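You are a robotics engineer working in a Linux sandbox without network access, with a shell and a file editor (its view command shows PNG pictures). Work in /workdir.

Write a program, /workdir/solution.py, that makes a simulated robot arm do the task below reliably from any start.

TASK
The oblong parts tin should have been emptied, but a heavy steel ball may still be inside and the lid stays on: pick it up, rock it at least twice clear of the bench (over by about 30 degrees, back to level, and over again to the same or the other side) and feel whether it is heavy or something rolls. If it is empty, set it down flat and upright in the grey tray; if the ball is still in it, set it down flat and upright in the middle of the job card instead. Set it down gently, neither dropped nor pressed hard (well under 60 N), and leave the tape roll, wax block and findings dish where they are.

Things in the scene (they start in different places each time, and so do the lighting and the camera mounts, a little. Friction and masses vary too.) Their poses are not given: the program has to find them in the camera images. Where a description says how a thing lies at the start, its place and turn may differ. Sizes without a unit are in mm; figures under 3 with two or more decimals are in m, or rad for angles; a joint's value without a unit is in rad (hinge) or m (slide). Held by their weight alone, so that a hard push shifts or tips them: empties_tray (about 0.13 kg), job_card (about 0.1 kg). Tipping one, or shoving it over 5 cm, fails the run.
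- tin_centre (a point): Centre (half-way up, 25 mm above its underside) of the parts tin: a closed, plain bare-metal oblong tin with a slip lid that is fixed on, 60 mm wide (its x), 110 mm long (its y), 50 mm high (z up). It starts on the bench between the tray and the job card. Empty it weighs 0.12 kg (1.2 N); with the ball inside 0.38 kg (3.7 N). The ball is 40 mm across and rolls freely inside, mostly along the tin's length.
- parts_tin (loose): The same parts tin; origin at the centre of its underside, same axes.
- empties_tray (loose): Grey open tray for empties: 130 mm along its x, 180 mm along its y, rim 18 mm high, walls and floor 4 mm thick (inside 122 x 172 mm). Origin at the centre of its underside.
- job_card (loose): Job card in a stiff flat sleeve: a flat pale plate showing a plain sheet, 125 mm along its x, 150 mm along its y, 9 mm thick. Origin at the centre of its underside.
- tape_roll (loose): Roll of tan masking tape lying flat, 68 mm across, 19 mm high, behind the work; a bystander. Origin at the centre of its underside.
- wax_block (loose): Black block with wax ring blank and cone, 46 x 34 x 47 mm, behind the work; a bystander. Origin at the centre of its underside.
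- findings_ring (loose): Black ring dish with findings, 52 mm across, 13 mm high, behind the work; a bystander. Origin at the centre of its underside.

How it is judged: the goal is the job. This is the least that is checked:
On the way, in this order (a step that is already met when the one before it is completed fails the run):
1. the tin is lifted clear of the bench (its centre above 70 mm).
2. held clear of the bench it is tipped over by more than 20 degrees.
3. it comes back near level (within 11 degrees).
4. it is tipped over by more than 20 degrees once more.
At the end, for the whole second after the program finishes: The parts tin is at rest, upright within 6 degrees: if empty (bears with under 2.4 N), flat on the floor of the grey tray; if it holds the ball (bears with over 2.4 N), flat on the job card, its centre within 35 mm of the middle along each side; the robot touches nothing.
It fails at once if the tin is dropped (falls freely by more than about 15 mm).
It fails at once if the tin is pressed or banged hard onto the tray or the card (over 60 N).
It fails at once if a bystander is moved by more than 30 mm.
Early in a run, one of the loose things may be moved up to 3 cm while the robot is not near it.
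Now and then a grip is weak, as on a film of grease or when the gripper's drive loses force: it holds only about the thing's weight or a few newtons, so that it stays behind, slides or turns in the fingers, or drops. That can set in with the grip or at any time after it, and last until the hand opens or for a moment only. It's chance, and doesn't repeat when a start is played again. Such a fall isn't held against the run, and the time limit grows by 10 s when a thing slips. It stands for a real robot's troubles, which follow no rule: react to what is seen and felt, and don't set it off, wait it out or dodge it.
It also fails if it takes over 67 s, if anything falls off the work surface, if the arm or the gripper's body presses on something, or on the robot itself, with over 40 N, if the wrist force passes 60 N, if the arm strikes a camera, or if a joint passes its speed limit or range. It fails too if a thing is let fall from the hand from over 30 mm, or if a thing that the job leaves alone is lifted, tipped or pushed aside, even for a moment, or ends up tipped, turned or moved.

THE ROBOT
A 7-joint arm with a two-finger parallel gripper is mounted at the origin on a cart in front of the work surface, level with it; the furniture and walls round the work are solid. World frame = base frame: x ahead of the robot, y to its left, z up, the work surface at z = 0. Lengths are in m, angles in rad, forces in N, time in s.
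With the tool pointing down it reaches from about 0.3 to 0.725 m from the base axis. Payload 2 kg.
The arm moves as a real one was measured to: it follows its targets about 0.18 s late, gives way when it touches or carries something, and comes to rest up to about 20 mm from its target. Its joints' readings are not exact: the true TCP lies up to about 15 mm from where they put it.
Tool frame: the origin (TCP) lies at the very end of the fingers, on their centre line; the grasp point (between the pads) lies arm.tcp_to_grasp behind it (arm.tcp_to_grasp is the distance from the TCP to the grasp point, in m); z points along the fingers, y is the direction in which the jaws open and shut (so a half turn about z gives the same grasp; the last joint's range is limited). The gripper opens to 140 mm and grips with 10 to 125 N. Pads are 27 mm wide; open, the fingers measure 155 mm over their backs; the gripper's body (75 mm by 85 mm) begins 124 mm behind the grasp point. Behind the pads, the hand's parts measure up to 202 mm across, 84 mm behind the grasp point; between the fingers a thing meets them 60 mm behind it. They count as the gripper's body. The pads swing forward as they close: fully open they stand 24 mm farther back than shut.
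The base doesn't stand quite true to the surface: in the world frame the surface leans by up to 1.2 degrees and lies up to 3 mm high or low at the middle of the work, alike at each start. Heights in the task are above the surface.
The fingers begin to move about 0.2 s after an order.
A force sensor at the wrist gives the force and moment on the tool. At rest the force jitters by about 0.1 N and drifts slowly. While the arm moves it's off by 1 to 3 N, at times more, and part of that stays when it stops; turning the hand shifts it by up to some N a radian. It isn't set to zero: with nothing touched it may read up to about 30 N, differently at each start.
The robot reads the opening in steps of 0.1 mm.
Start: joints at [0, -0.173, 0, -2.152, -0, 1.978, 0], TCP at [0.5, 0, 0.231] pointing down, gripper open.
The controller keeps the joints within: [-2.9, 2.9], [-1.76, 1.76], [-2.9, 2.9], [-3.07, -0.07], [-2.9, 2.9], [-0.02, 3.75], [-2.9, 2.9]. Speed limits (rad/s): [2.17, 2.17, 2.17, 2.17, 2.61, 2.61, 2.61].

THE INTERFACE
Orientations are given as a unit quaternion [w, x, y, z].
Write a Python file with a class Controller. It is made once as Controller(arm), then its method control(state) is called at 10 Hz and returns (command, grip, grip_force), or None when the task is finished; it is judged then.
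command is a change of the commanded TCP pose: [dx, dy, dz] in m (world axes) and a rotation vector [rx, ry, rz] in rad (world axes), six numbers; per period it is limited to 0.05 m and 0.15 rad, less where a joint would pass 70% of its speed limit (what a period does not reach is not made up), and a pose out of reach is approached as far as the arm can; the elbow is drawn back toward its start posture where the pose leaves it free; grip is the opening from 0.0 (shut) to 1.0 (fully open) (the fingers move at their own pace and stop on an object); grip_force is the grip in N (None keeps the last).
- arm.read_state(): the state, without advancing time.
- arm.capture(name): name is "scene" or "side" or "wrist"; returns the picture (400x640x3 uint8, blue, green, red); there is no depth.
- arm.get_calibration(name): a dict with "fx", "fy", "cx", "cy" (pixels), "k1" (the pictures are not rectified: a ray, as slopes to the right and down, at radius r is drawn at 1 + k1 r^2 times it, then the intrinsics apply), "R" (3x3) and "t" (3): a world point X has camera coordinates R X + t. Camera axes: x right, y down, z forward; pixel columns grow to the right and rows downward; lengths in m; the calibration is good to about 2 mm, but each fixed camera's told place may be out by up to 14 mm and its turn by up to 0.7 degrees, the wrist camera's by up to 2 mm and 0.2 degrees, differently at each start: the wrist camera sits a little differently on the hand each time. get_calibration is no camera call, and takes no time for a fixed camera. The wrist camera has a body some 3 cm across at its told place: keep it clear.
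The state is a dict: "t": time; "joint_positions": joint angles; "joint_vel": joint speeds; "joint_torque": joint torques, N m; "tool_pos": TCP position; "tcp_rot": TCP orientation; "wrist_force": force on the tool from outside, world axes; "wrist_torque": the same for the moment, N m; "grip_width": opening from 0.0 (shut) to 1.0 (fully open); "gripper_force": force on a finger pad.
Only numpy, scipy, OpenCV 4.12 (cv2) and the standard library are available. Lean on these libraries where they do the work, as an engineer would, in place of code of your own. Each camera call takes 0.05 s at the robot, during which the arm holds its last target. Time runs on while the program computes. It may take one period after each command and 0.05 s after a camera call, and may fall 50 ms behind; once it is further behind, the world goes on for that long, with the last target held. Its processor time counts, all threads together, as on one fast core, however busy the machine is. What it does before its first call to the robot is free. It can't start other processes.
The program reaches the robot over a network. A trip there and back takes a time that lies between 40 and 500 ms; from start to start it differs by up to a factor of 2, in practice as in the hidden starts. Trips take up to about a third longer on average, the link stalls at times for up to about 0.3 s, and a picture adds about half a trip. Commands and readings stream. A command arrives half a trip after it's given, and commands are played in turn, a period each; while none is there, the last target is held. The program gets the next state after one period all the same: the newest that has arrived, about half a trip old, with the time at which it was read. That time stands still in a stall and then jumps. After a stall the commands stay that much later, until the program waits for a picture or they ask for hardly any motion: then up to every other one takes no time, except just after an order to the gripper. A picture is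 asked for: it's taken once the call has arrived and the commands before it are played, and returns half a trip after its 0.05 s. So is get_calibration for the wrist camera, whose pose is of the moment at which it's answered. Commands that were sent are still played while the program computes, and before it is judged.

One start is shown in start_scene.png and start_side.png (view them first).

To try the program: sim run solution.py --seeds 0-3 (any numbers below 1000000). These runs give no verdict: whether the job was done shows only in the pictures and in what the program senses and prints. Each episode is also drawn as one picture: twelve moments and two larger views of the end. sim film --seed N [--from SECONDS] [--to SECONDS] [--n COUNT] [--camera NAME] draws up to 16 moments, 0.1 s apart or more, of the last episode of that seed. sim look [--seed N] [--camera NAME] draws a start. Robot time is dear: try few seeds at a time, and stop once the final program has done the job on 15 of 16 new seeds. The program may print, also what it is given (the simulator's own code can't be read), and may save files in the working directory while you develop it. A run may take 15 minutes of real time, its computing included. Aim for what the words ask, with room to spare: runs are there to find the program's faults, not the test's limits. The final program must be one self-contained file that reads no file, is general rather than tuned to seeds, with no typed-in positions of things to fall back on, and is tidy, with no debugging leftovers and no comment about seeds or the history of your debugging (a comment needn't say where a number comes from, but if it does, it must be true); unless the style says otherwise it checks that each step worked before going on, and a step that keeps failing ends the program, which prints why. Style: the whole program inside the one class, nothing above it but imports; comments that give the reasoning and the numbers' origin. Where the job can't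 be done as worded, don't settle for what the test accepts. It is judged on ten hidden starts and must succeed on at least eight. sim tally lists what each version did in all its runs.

View /workdir/start_scene.png

View /workdir/start_side.png

```bash
cd /workdir; ls -la; sim --help; sim run --help; sim look --help; sim film --help; nproc; python3 -c "import cv2,scipy,numpy;print(cv2.__version__,scipy.__version__,numpy.__version__)"
```

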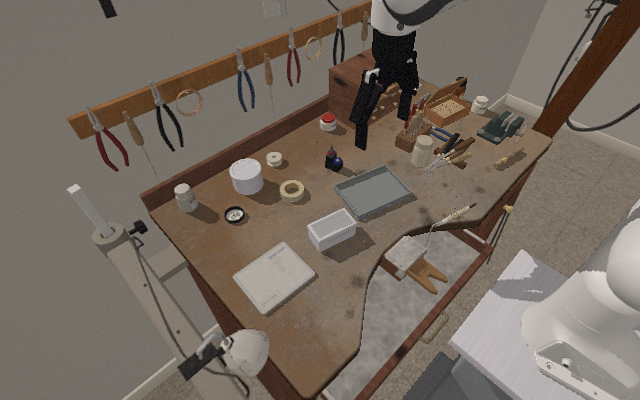

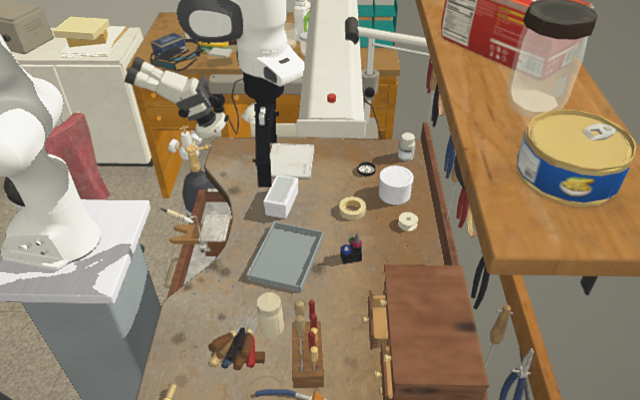

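```text
total 792
drwxr-xr-x  3 agent agent   4096 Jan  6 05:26 .
drwxr-xr-x 23 root  root    4096 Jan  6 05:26 ..
drwxr-xr-x  2 agent agent   4096 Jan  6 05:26 pics
-rw-r--r--  1 agent agent 438227 Jan  1  1970 start_scene.png
-rw-r--r--  1 agent agent 357316 Jan  1  1970 start_side.png
usage: sim [-h] {run,look,film,tally} ...

positional arguments:
  {run,look,film,tally}

options:
  -h, --help            show this help message and exit
usage: sim run [-h] [--seeds SEEDS] [--film] program

positional arguments:
  program

options:
  -h, --help     show this help message and exit
  --seeds SEEDS
  --film
usage: sim look [-h] [--seed SEED] [--camera CAMERA]

options:
  -h, --help       show this help message and exit
  --seed SEED
  --camera CAMERA
usage: sim film [-h] [--seed SEED] [--from START] [--to STOP] [--n N]
                [--camera CAMERA]

options:
  -h, --help       show this help message and exit
  --seed SEED
  --from START
  --to STOP
  --n N
  --camera CAMERA
4
4.12.0 1.16.1 2.3.5
```

```bash
cd /workdir; for s in 0 1 2 3 4 5 6 7; do for c in scene side wrist; do sim look --seed $s --camera $c; done; done; ls pics; sim tally
```

```text
picture: /workdir/pics/look_1.png
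picture: /workdir/pics/look_2.png
picture: /workdir/pics/look_3.png
picture: /workdir/pics/look_4.png
picture: /workdir/pics/look_5.png
picture: /workdir/pics/look_6.png
picture: /workdir/pics/look_7.png
picture: /workdir/pics/look_8.png
picture: /workdir/pics/look_9.png
picture: /workdir/pics/look_10.png
picture: /workdir/pics/look_11.png
picture: /workdir/pics/look_12.png
picture: /workdir/pics/look_13.png
picture: /workdir/pics/look_14.png
picture: /workdir/pics/look_15.png
picture: /workdir/pics/look_16.png
picture: /workdir/pics/look_17.png
picture: /workdir/pics/look_18.png
picture: /workdir/pics/look_19.png
picture: /workdir/pics/look_20.png
picture: /workdir/pics/look_21.png
picture: /workdir/pics/look_22.png
picture: /workdir/pics/look_23.png
picture: /workdir/pics/look_24.png
look_1.png
look_10.png
look_11.png
look_12.png
look_13.png
look_14.png
look_15.png
look_16.png
look_17.png
look_18.png
look_19.png
look_2.png
look_20.png
look_21.png
look_22.png
look_23.png
look_24.png
look_3.png
look_4.png
look_5.png
look_6.png
look_7.png
look_8.png
look_9.png
no runs yet
```

```bash
cd /workdir; mkdir -p dev; cat > dev/mont.py <<'E'
import cv2,numpy as np,sys
def mont(ims,cols):
    ims=list(ims)
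    while len(ims)%cols: ims.append(np.zeros_like(ims[0]))
    return np.vstack([np.hstack(ims[i:i+cols]) for i in range(0,len(ims),cols)])
if __name__=='__main__':
    for k,c in enumerate(['scene','side','wrist']):
        cv2.imwrite(f'dev/m_{c}.png',mont([cv2.imread(f'pics/look_{3*s+k+1}.png') for s in range(8)],3))
E
python3 dev/mont.py
```

View /workdir/dev/m_scene.png

View /workdir/dev/m_side.png

View /workdir/dev/m_wrist.png

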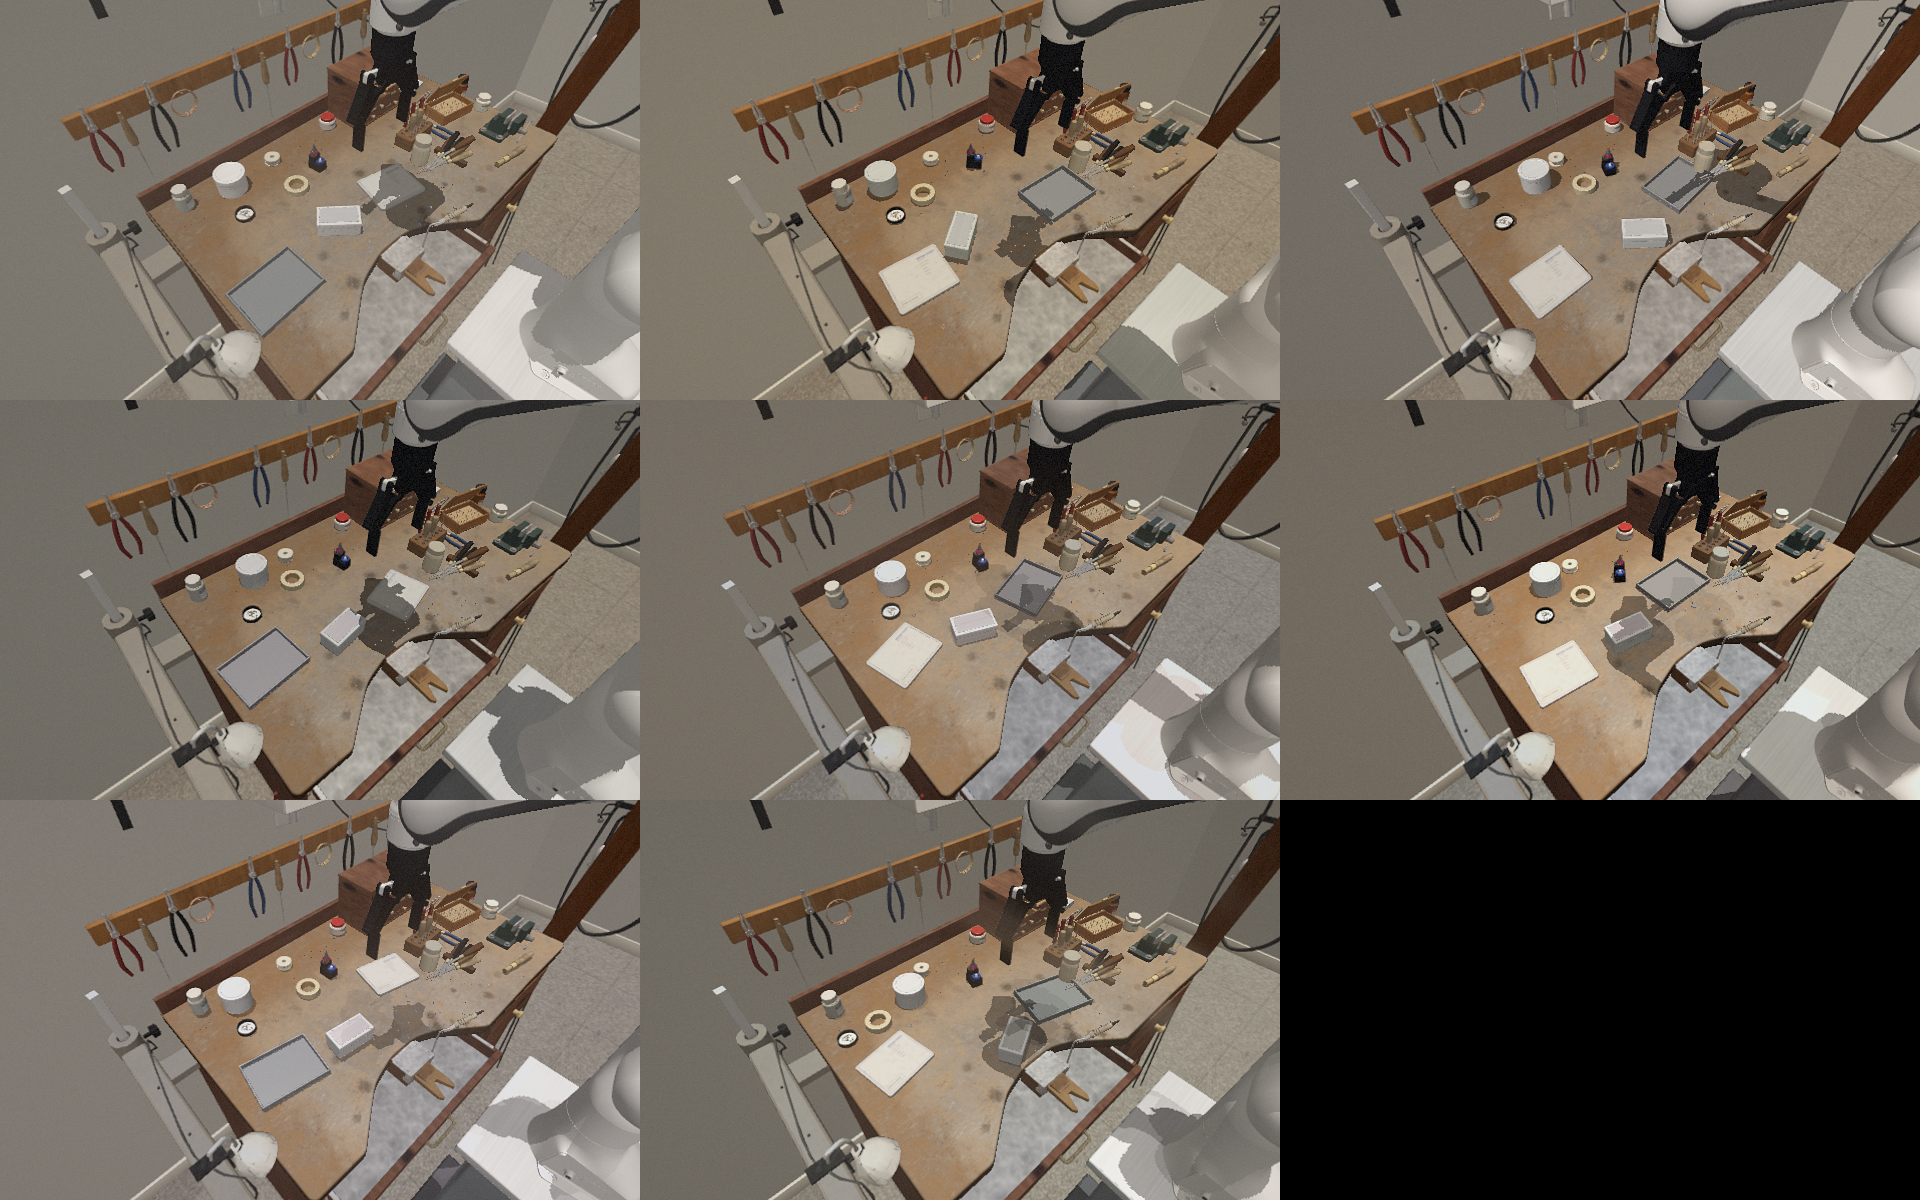

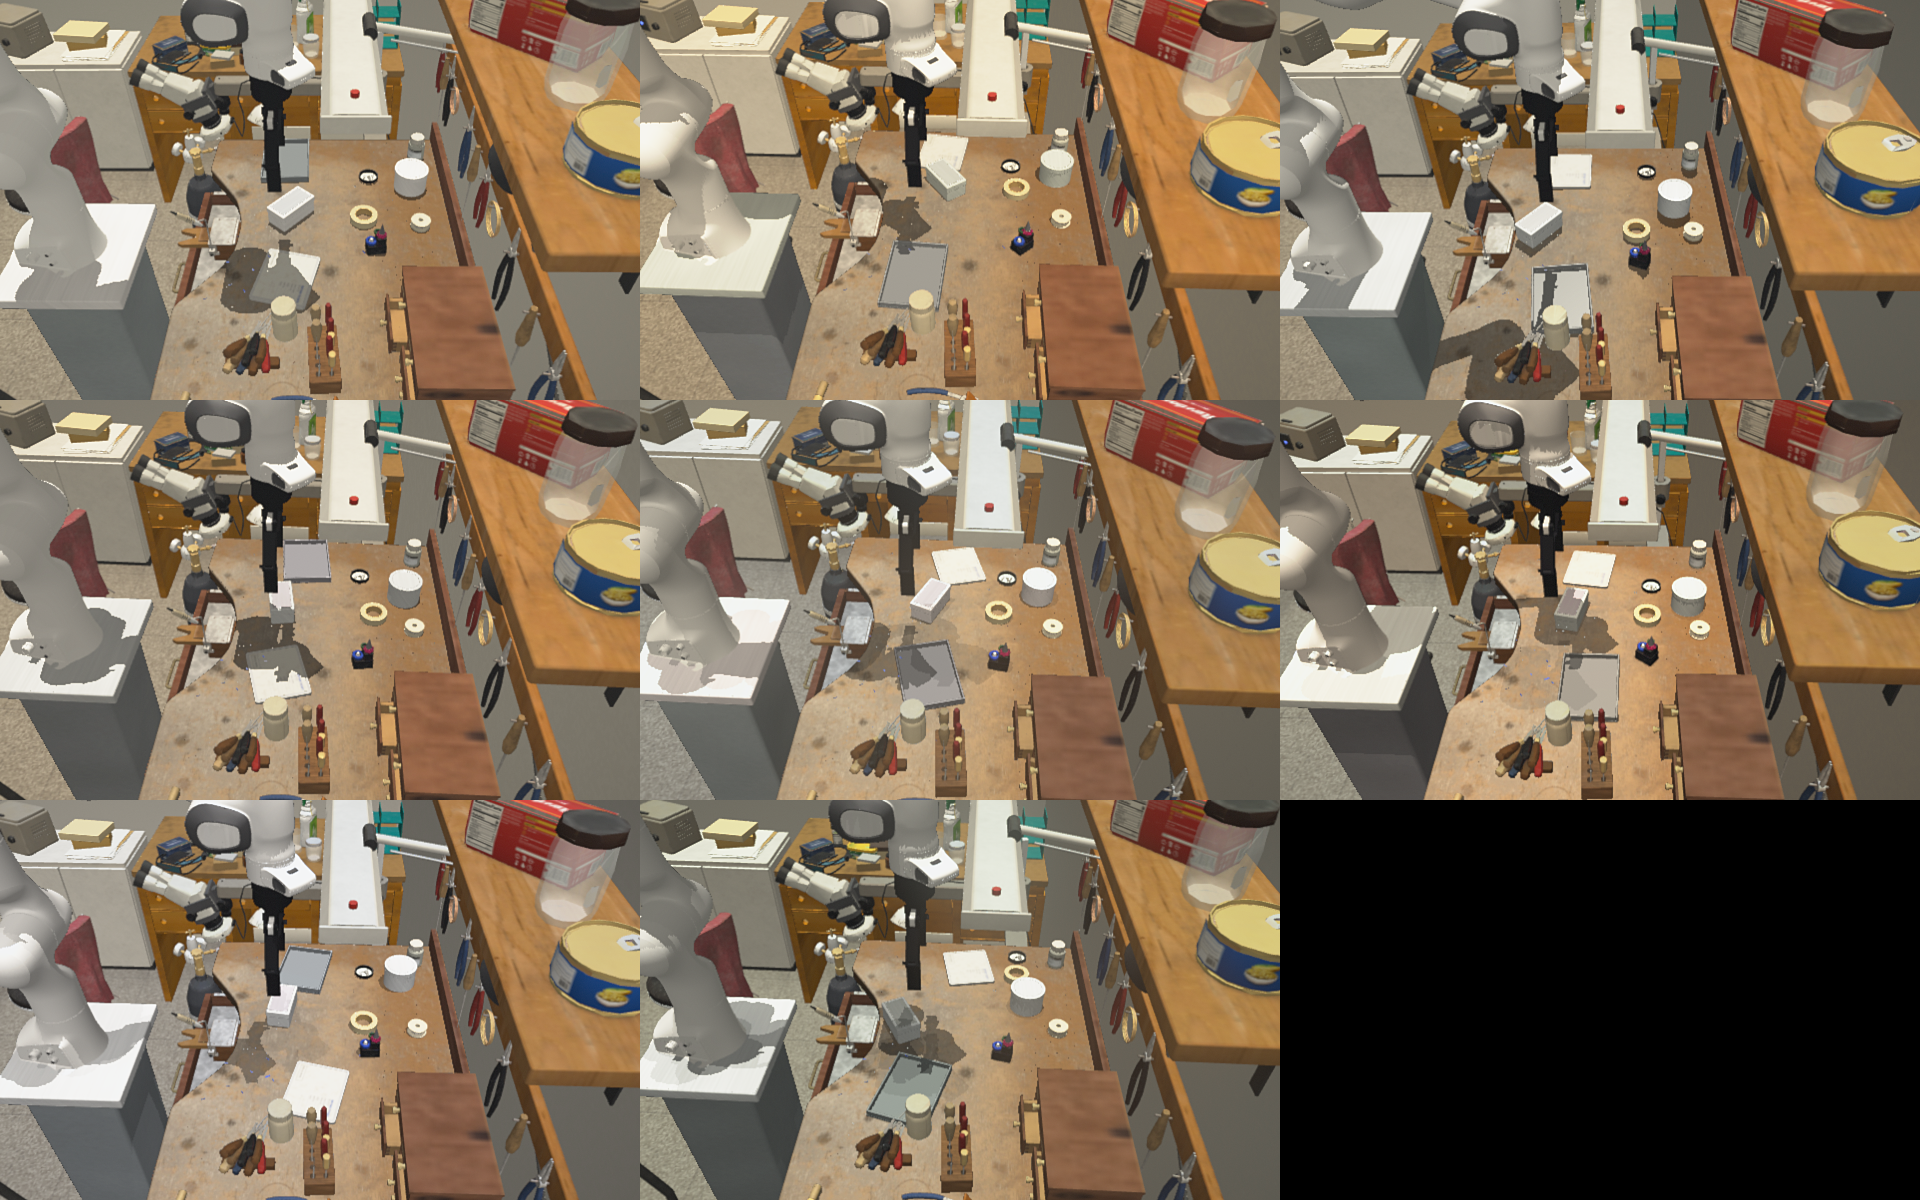

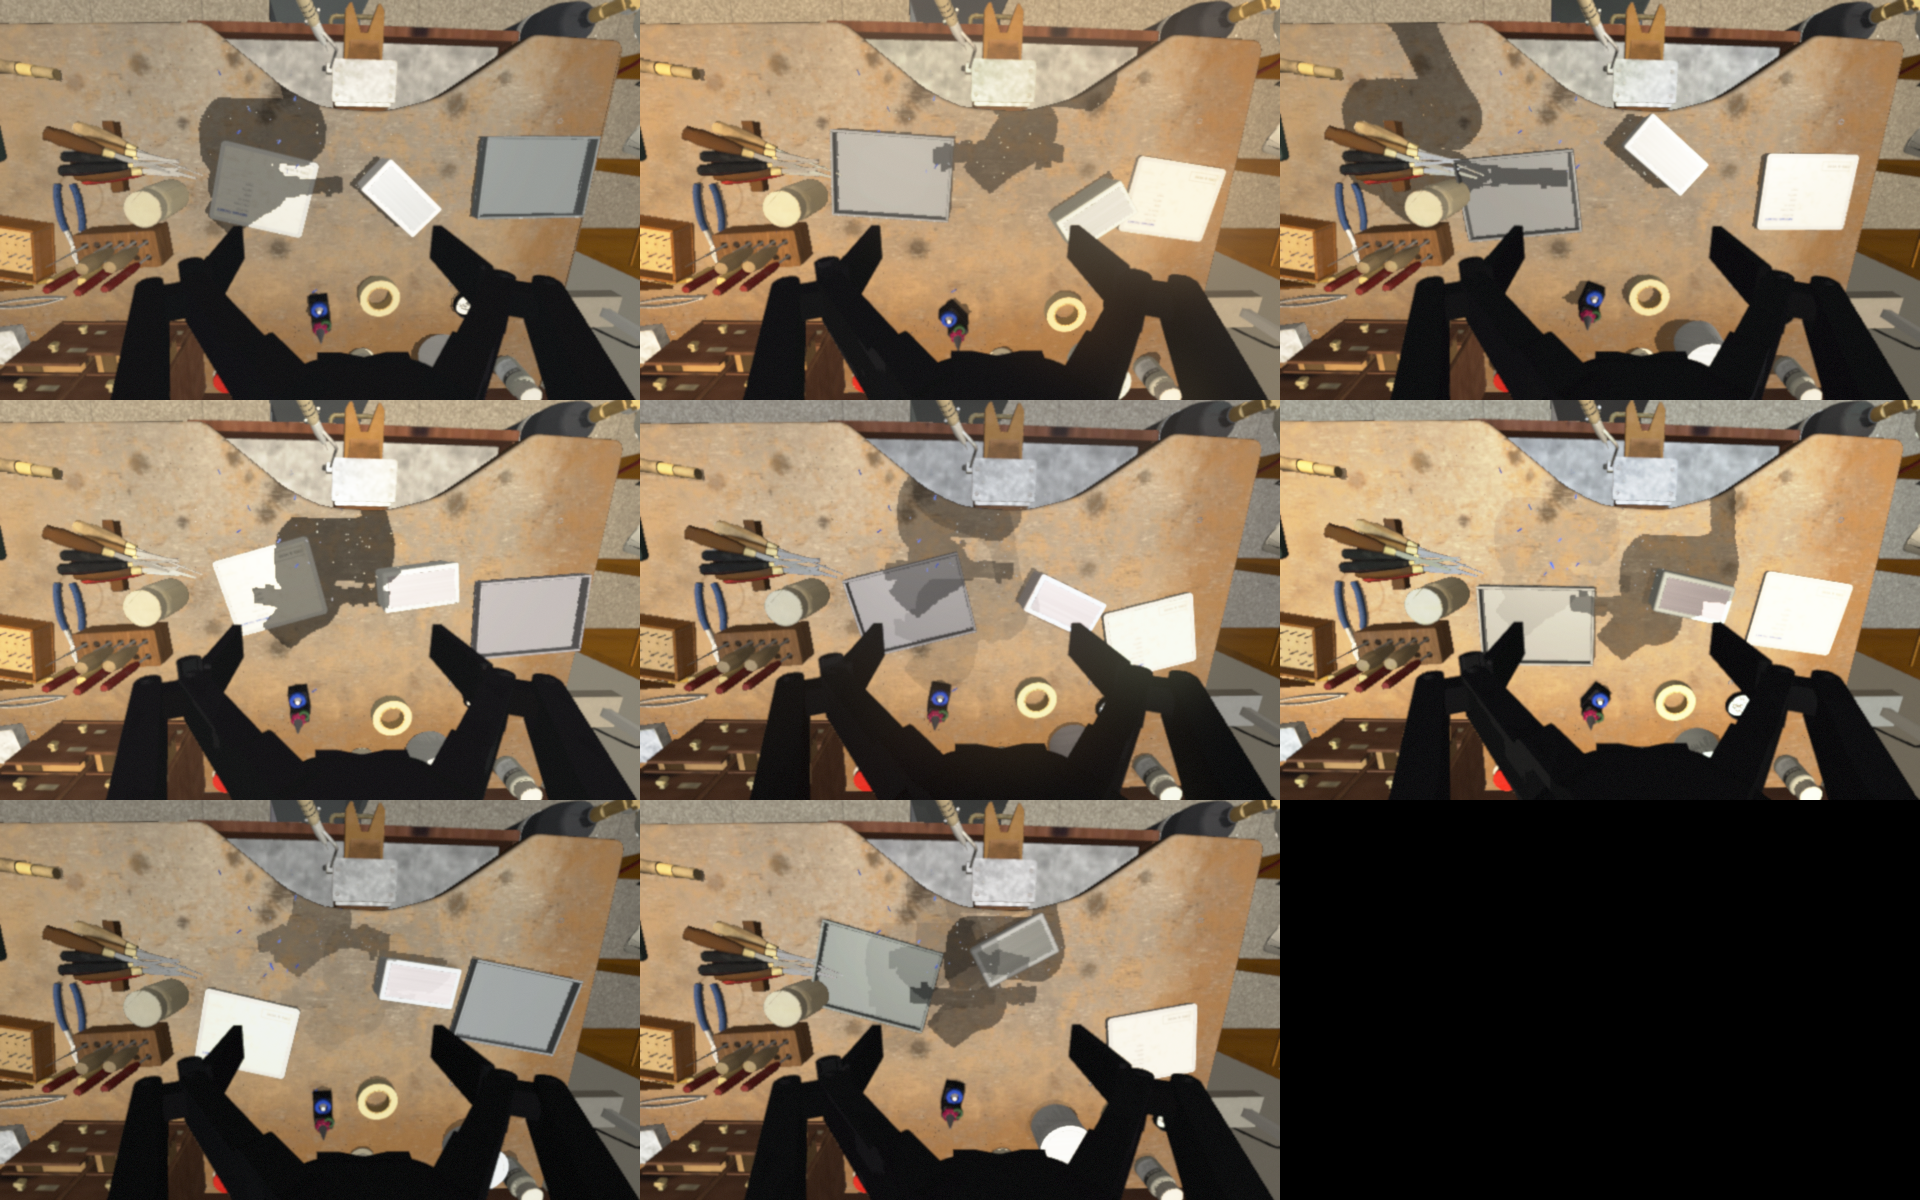

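```bash
cd /workdir; cat > dev/probe.py <<'E'
import numpy as np, pickle, time
from scipy.spatial.transform import Rotation as Rot
class Controller:
    def __init__(s,arm):
        s.arm=arm; s.log=[]; s.shots=[]; s.g=s.run(); s.st=None
    def snap(s,n):
        t0=s.arm.read_state()['t']
        im=s.arm.capture(n); t1=s.arm.read_state()['t']; c=s.arm.get_calibration(n); st=s.arm.read_state()
        s.shots.append((n,im,c,st)); print(n,t0,t1,st['t'])
    def mv(s,d,n,w=10,g=1.):
        u=np.linspace(0,1,n+1); u=u*u*(3-2*u)
        for k in np.diff(u): yield (np.array(d)*k,g,None)
        for k in range(w): yield (np.zeros(6),g,None)
    def run(s):
        print(s.st, s.arm.tcp_to_grasp, [a for a in dir(s.arm) if a[0]!='_'])
        for n in ['scene','side','wrist']:
            s.snap(n); print(s.shots[-1][2])
        yield from s.mv([.06,.05,0,0,0,0],8)
        s.snap('wrist')
        yield from s.mv([-.06,0,-.05,0,0,1.4],18)
        s.snap('wrist')
        yield from s.mv([0,0,0,.52,0,0],10)
        yield from s.mv([0,0,0,-1.04,0,0],18)
        yield from s.mv([0,0,0,.52,0,0],10)
        yield from s.mv([0,0,0,0,0,0],1,g=.45)
        s.snap('wrist');s.snap('scene');s.snap('side')
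        pickle.dump((s.log,s.shots),open('dev/probe.pkl','wb'))
    def control(s,st):
        s.st=st
        r=next(s.g,None); s.log.append((st,r)); return r
E
sim run dev/probe.py --seeds 0
```

```text
seed 0: ran (16.94 s)
  peaks (forces smoothed over 0.04 s; joint_speed as a share of its limit): {'wrist_N': 2.85, 'joint_speed': 0.44}
  printed:
    {'t': 0.0, 'joint_positions': array([-7.71831379e-06, -1.70106019e-01,  1.45362461e-05, -2.15087482e+00,
           -9.47769933e-08,  1.97843946e+00,  1.44977289e-05]), 'joint_vel': array([-1.38382636e-03, -5.92008676e-04, -9.04587539e-04,  4.24384201e-04,
            8.87242330e-04,  2.47505143e-03,  6.13792706e-05]), 'joint_torque': array([ 4.15726831e-01, -2.59374545e+01,  3.61975011e-01,  2.40607629e+01,
            6.66142069e-01,  2.60044338e+00, -4.84778999e-03]), 'tool_pos': array([5.00058890e-01, 3.02362680e-06, 2.29942334e-01]), 'tcp_rot': array([ 1.28617093e-06,  9.99999322e-01, -3.92739307e-06, -1.16467433e-03]), 'wrist_force': array([ 2.2750932 ,  4.3339162 , -7.25683349]), 'wrist_torque': array([ 0.07290205, -0.06699382, -0.02062427]), 'gripper_force': 0.0, 'grip_width': 0.9999785714285714} 0.0188 ['MotionError', 'capture', 'get_calibration', 'read_state', 'tcp_to_grasp']
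    scene 0.0 0.2083 0.2083
    {'fx': 354.29483220431956, 'fy': 354.29483220431956, 'cx': 326.3146411836934, 'cy': 199.60155115169093, 'k1': 0.009006966029930612, 'R': array([[-0.69307408, -0.72086584, -0.00086685],
           [-0.54239121,  0.52227156, -0.65806094],
           [ 0.47482638, -0.45561481, -0.75296418]]), 't': array([0.45376134, 0.28382544, 0.72785171])}
    side 0.2083 0.55 0.55
    {'fx': 536.6166529341917, 'fy': 536.6166529341917, 'cx': 317.61015237230276, 'cy': 204.04330291638917, 'k1': -0.009626335147219963, 'R': array([[ 0.99927617,  0.01976799, -0.03250187],
           [-0.01055269, -0.67680628, -0.73608552],
           [-0.0365484 ,  0.7358957 , -0.67610778]]), 't': array([-0.56764817,  0.11357016,  1.2837989 ])}
    wrist 0.55 0.85 1.0
    {'fx': 285.2935374606485, 'fy': 285.2935374606485, 'cx': 317.2193068358525, 'cy': 199.278015595965, 'k1': -0.016380491510232992, 'R': array([[-1.40847574e-04,  9.99999990e-01,  2.50958934e-05],
           [ 9.69775991e-01,  1.30467275e-04,  2.43996946e-01],
           [ 2.43996940e-01,  5.87037727e-05, -9.69776000e-01]]), 't': array([ 0.01464928, -0.51689579,  0.33786702])}
    wrist 2.8 3.1167 3.3
    wrist 6.1 6.4167 6.5667
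    wrist 14.425 14.7833 14.9667
    scene 14.9667 15.2583 15.2583
    side 15.2583 15.5667 15.5667
seed 0 drawn, picture: /workdir/pics/film_1_0.png
1 run
```

```bash
cd /workdir; cat > dev/p1.py <<'E'
import pickle,numpy as np,cv2
from scipy.spatial.transform import Rotation as Rot
from mont import mont
np.set_printoptions(precision=4,suppress=True,linewidth=200)
log,shots=pickle.load(open('dev/probe.pkl','rb'))
q2r=lambda q:Rot.from_quat(np.roll(q,-1))
p=log[0][0]['tool_pos'].copy(); R=q2r(log[0][0]['tcp_rot'])
for i,(st,r) in enumerate(log):
    if r is None: break
    p+=r[0][:3]; R=Rot.from_rotvec(r[0][3:])*R
    if i%2==0: print('%.2f'%st['t'],p,(st['tool_pos']-p)*1000,(q2r(st['tcp_rot'])*R.inv()).as_rotvec(),st['wrist_force'].round(2),st['wrist_torque'].round(3),round(st['grip_width'],3))
for n,im,c,st in shots:
    C=-c['R'].T@c['t']; Rt=q2r(st['tcp_rot'])
    print(n,C, Rt.inv().apply(C-st['tool_pos']), (Rt.inv()*Rot.from_matrix(c['R'].T)).as_rotvec())
cv2.imwrite('dev/v.png',mont([s[1] for s in shots[2:]],3))
try:
    import matplotlib; print('mpl')
except: print('no mpl')
E
python3 dev/p1.py
```

View /workdir/dev/v.png

View /workdir/pics/film_1_0.png

```text
0.00 [0.5026 0.0022 0.2299] [-2.5781 -2.1484  0.    ] [0. 0. 0.] [ 2.28  4.33 -7.26] [ 0.073 -0.067 -0.021] 1.0
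1.18 [0.519  0.0158 0.2299] [-18.9768 -15.8257   0.0016] [ 0. -0.  0.] [ 2.35  4.15 -7.29] [ 0.076 -0.056 -0.032] 1.0
1.38 [0.5411 0.0342 0.2299] [-41.0387 -34.1825  -0.139 ] [0.     0.0003 0.    ] [ 2.23  4.35 -7.22] [ 0.073 -0.067 -0.006] 1.0
1.61 [0.5575 0.0479 0.2299] [-53.3154 -42.6376  -0.7716] [-0.001   0.0007  0.0092] [ 1.56  4.5  -7.01] [ 0.001  0.015 -0.021] 1.0
1.78 [0.5601 0.05   0.2299] [-40.2249 -30.2824   0.1634] [-0.0024 -0.0048  0.0148] [ 0.54  4.59 -7.6 ] [ 0.066 -0.014 -0.012] 1.0
1.98 [0.5601 0.05   0.2299] [-18.6808 -11.9451  -1.1019] [-0.0014 -0.0097  0.0172] [ 2.35  4.16 -7.22] [ 0.135 -0.071 -0.023] 1.0
2.17 [0.5601 0.05   0.2299] [-4.9902 -2.7684 -3.9366] [ 0.0004 -0.0104  0.0177] [ 2.1   4.15 -7.54] [ 0.018 -0.137  0.005] 1.0
2.38 [0.5601 0.05   0.2299] [-4.9849 -2.7702 -3.8858] [ 0.0004 -0.0104  0.0176] [ 2.07  4.41 -7.49] [ 0.088 -0.026  0.01 ] 1.0
2.60 [0.5601 0.05   0.2299] [-4.9805 -2.7665 -3.8819] [ 0.0004 -0.0105  0.0176] [ 2.02  4.52 -7.27] [ 0.079 -0.041 -0.01 ] 1.0
2.80 [0.5595 0.05   0.2295] [-4.4475 -2.7656 -3.4372] [ 0.0004 -0.0105  0.0051] [ 2.21  4.43 -7.38] [ 0.052 -0.039 -0.013] 1.0
3.50 [0.5556 0.05   0.2262] [-0.5449 -2.7632 -0.1887] [ 0.0009 -0.0104 -0.0861] [ 2.19  4.54 -7.4 ] [ 0.086 -0.059 -0.011] 1.0
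3.70 [0.5487 0.05   0.2205] [ 6.3273 -2.7215  5.5488] [ 0.0017 -0.0103 -0.2463] [ 2.04  4.47 -7.44] [ 0.068 -0.055  0.004] 1.0
3.90 [0.5399 0.05   0.2131] [15.0695 -2.6913 12.842 ] [ 0.0026 -0.01   -0.4081] [ 2.03  3.94 -7.78] [ 0.065 -0.048 -0.027] 1.0
4.08 [0.5301 0.05   0.2049] [23.9212 -2.0357 20.0604] [ 0.0028 -0.0078 -0.5164] [ 1.8   3.47 -6.53] [ 0.039 -0.081 -0.028] 1.0
4.30 [0.5202 0.05   0.1967] [24.7729  0.5889 18.6344] [-0.004   0.0117 -0.5401] [ 0.61  4.15 -6.6 ] [ 0.052 -0.067 -0.002] 1.0
4.50 [0.5114 0.05   0.1894] [25.6946  0.6372 14.7239] [-0.0077  0.0227 -0.5251] [-0.21  4.12 -7.64] [ 0.042 -0.108 -0.008] 1.0
4.69 [0.5045 0.05   0.1836] [23.6301  0.0937 11.9179] [-0.0081  0.026  -0.4685] [-1.89  2.51 -6.91] [ 0.013 -0.112 -0.015] 1.0
4.89 [0.5006 0.05   0.1804] [17.676   0.0639  8.3945] [-0.0069  0.0273 -0.3511] [-1.92  2.58 -6.76] [ 0.024 -0.101  0.007] 1.0
5.09 [0.5001 0.05   0.1799] [9.4728 0.1262 2.7636] [-0.0046  0.0288 -0.1902] [-3.04  2.28 -7.86] [ 0.003 -0.119  0.007] 1.0
5.30 [0.5001 0.05   0.1799] [ 3.0415  0.2165 -1.787 ] [-0.0027  0.03   -0.0676] [-2.64  1.46 -7.54] [-0.011 -0.117  0.02 ] 1.0
5.49 [0.5001 0.05   0.1799] [ 0.2714  0.3576 -3.287 ] [-0.002   0.0302 -0.0253] [-2.99  1.23 -6.87] [-0.027 -0.108  0.02 ] 1.0
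5.70 [0.5001 0.05   0.1799] [-0.1321  0.5167 -3.1367] [-0.0019  0.0296 -0.0177] [-3.18  1.53 -7.09] [-0.007 -0.124  0.013] 1.0
5.90 [0.5001 0.05   0.1799] [-0.0819  0.5049 -3.0956] [-0.0018  0.0295 -0.0168] [-2.97  1.39 -7.06] [-0.013 -0.109 -0.01 ] 1.0
6.10 [0.5001 0.05   0.1799] [-0.0915  0.52   -3.1052] [-0.0164  0.0296 -0.0164] [-2.94  1.59 -6.93] [-0.006 -0.122  0.004] 1.0
6.75 [0.5001 0.05   0.1799] [-0.0869  0.5128 -3.1023] [-0.1142  0.0304 -0.0149] [-2.78  1.53 -6.85] [-0.019 -0.151  0.002] 1.0
6.97 [0.5001 0.05   0.1799] [ 0.1764 -0.2834 -3.1967] [-0.2588  0.0305 -0.0097] [-3.22  1.77 -7.01] [-0.025 -0.145  0.003] 1.0
7.16 [0.5001 0.05   0.1799] [-0.2953  2.2952 -3.7272] [-0.3406  0.0333 -0.0021] [-2.76  2.74 -6.09] [-0.135 -0.138  0.012] 1.0
7.37 [0.5001 0.05   0.1799] [ 0.8251  1.7538 -3.0421] [-0.3019  0.0268 -0.0001] [-2.62  2.04 -6.57] [-0.456 -0.121  0.015] 1.0
7.54 [0.5001 0.05   0.1799] [ 2.7687 -2.8349 -1.438 ] [-0.1895  0.0069 -0.0089] [-2.76  1.88 -6.55] [-0.818 -0.064  0.025] 1.0
7.76 [0.5001 0.05   0.1799] [ 0.0209 -6.0737 -2.2289] [-0.0646  0.0021 -0.0137] [-3.32  1.11 -6.28] [-1.112 -0.044  0.055] 1.0
7.97 [0.5001 0.05   0.1799] [-1.0374 -6.5275 -6.2845] [-0.0234  0.0039 -0.0154] [-3.13  1.02 -6.69] [-1.203 -0.051  0.05 ] 1.0
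8.17 [0.5001 0.05   0.1799] [-0.984  -4.4274 -6.5705] [-0.0196  0.0045 -0.0144] [-3.26  1.48 -6.11] [-1.142 -0.056  0.075] 1.0
8.34 [0.5001 0.05   0.1799] [-0.9758 -3.3807 -6.4933] [-0.0194  0.0044 -0.0129] [-3.2   1.53 -5.97] [-1.138 -0.043  0.05 ] 1.0
8.57 [0.5001 0.05   0.1799] [-0.8901 -3.6147 -6.4716] [-0.0104  0.0043 -0.0137] [-2.96  1.43 -6.29] [-1.161 -0.048  0.056] 1.0
8.75 [0.5001 0.05   0.1799] [-0.8344 -3.7617 -6.4509] [ 0.0573  0.0037 -0.0144] [-3.14  1.36 -6.38] [-1.161 -0.045  0.067] 1.0
8.95 [0.5001 0.05   0.1799] [-0.8781 -3.3082 -6.4747] [ 0.176   0.003  -0.0137] [-3.58  1.03 -6.34] [-1.177 -0.04   0.07 ] 1.0
9.17 [0.5001 0.05   0.1799] [-2.3608  0.707  -7.0837] [0.3128 0.0083 0.0049] [-2.86  0.63 -6.74] [-1.168 -0.087  0.055] 1.0
9.36 [0.5001 0.05   0.1799] [-4.0158 -0.0796 -8.7017] [0.3961 0.0253 0.0109] [-2.84  1.07 -6.63] [-0.996 -0.142  0.041] 1.0
9.57 [0.5001 0.05   0.1799] [-3.5158  0.1599 -6.776 ] [0.4173 0.0325 0.0088] [-2.52  0.6  -6.22] [-0.644 -0.159  0.022] 1.0
9.77 [0.5001 0.05   0.1799] [-5.7883  1.9902 -5.5821] [0.4018 0.0353 0.0064] [-3.26  1.63 -6.45] [-0.22  -0.138  0.018] 1.0
9.95 [0.5001 0.05   0.1799] [-5.7836  3.0337 -5.1415] [0.363  0.0204 0.0087] [-3.4   1.64 -7.29] [ 0.155 -0.082 -0.001] 1.0
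10.16 [0.5001 0.05   0.1799] [-5.9704  4.258  -3.6115] [0.2685 0.0017 0.0164] [-3.47  2.16 -8.01] [ 0.574 -0.045 -0.036] 1.0
10.37 [0.5001 0.05   0.1799] [-6.9356  4.025  -4.0387] [0.1436 0.0015 0.0182] [-3.27  0.83 -8.  ] [ 0.878 -0.04  -0.059] 1.0
10.57 [0.5001 0.05   0.1799] [-5.4037  4.277  -6.2845] [0.0604 0.004  0.0182] [-3.29  0.9  -7.98] [ 1.09  -0.068 -0.053] 1.0
10.76 [0.5001 0.05   0.1799] [-3.4024  5.7986 -8.2984] [0.0324 0.0064 0.0186] [-3.39  0.84 -7.79] [ 1.163 -0.05  -0.039] 1.0
10.94 [0.5001 0.05   0.1799] [-2.0705  5.1892 -7.6803] [0.0296 0.0061 0.0172] [-2.98  0.67 -7.86] [ 1.134 -0.082 -0.057] 1.0
11.15 [0.5001 0.05   0.1799] [-1.3857  4.3215 -7.0211] [0.0293 0.0048 0.0151] [-3.21  0.89 -8.23] [ 1.109 -0.062 -0.056] 1.0
11.36 [0.5001 0.05   0.1799] [-1.377   4.4197 -6.9846] [0.0142 0.0045 0.0155] [-3.37  0.95 -8.03] [ 1.145 -0.077 -0.062] 1.0
11.55 [0.5001 0.05   0.1799] [-1.3739  4.4162 -6.9627] [-0.084   0.0037  0.0158] [-3.04  1.1  -7.94] [ 1.134 -0.055 -0.062] 1.0
11.77 [0.5001 0.05   0.1799] [-1.1328  3.4606 -6.8265] [-0.2321  0.0024  0.0142] [-3.47  1.05 -8.1 ] [ 1.188 -0.041 -0.063] 1.0
11.97 [0.5001 0.05   0.1799] [-1.6727  1.1121 -7.9832] [-0.3459  0.0128 -0.0054] [-3.32  1.59 -8.84] [ 1.105 -0.085 -0.095] 1.0
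12.15 [0.5001 0.05   0.1799] [ 3.0862  3.7557 -6.8248] [-0.3299  0.0235 -0.0085] [-2.16  1.75 -7.81] [ 0.877 -0.174 -0.026] 1.0
12.35 [0.5001 0.05   0.1799] [ 4.9289 -0.0111 -3.6922] [-0.193   0.0279 -0.01  ] [-2.37  1.62 -7.46] [ 0.422 -0.146 -0.032] 1.0
12.56 [0.5001 0.05   0.1799] [ 2.7464 -4.5078 -1.7088] [-0.0664  0.0279 -0.0115] [-3.01  1.29 -6.99] [ 0.064 -0.147 -0.005] 1.0
12.77 [0.5001 0.05   0.1799] [ 0.6675 -5.4155 -1.8063] [-0.0198  0.0271 -0.0124] [-3.23  0.81 -6.96] [-0.041 -0.123  0.002] 1.0
12.97 [0.5001 0.05   0.1799] [ 0.0456 -4.0371 -2.6773] [-0.0153  0.0274 -0.0132] [-2.92  1.16 -6.84] [ 0.007 -0.122 -0.   ] 1.0
13.17 [0.5001 0.05   0.1799] [-0.0298 -3.8178 -2.811 ] [-0.0146  0.0275 -0.0134] [-2.97  1.57 -6.86] [ 0.013 -0.11  -0.018] 1.0
13.36 [0.5001 0.05   0.1799] [-0.0557 -3.5101 -2.8132] [-0.0143  0.0275 -0.0132] [-2.99  1.47 -7.09] [ 0.002 -0.133 -0.014] 1.0
13.56 [0.5001 0.05   0.1799] [-0.0984 -2.9453 -2.7952] [-0.0141  0.0275 -0.0123] [-3.19  1.27 -7.01] [ 0.016 -0.108 -0.006] 1.0
13.74 [0.5001 0.05   0.1799] [-0.1435 -2.5032 -2.8059] [-0.014   0.0275 -0.0117] [-2.96  1.29 -7.03] [ 0.019 -0.123 -0.001] 1.0
13.97 [0.5001 0.05   0.1799] [-0.1507 -2.126  -2.8025] [-0.0139  0.0274 -0.0112] [-3.18  1.26 -7.17] [-0.001 -0.121  0.007] 0.647
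14.17 [0.5001 0.05   0.1799] [-0.1649 -2.1182 -2.807 ] [-0.0139  0.0274 -0.0114] [-3.13  1.55 -6.92] [ 0.016 -0.107  0.009] 0.45
14.37 [0.5001 0.05   0.1799] [-0.1473 -2.1455 -2.7853] [-0.0138  0.0274 -0.0117] [-3.23  1.44 -6.95] [-0.004 -0.117 -0.014] 0.45
scene [0.1228 0.5105 0.7352] [-0.3784 -0.5105 -0.5044] [0.3574 0.8318 2.2137]
side [ 0.6154 -0.8567  0.9331] [ 0.1137  0.8566 -0.7035] [ 0.8274 -0.0366 -0.0061]
wrist [ 0.4188 -0.0146  0.4538] [-0.0817  0.0146 -0.2236] [-0.1953  0.1953 -1.5621]
wrist [0.4718 0.0311 0.449 ] [-0.0817  0.0146 -0.2236] [-0.1953  0.1953 -1.5621]
wrist [ 0.5058 -0.0316  0.4007] [-0.0818  0.0146 -0.2236] [-0.1953  0.1953 -1.5621]
wrist [ 0.5057 -0.0316  0.402 ] [-0.0817  0.0146 -0.2236] [-0.1953  0.1954 -1.5621]
scene [0.1228 0.5105 0.7352] [ 0.3748 -0.4685 -0.5546] [ 0.2367 -0.9277 -2.4031]
side [ 0.6154 -0.8567  0.9331] [-0.884   0.2595 -0.7445] [0.7074 0.5711 1.2825]
no mpl
```

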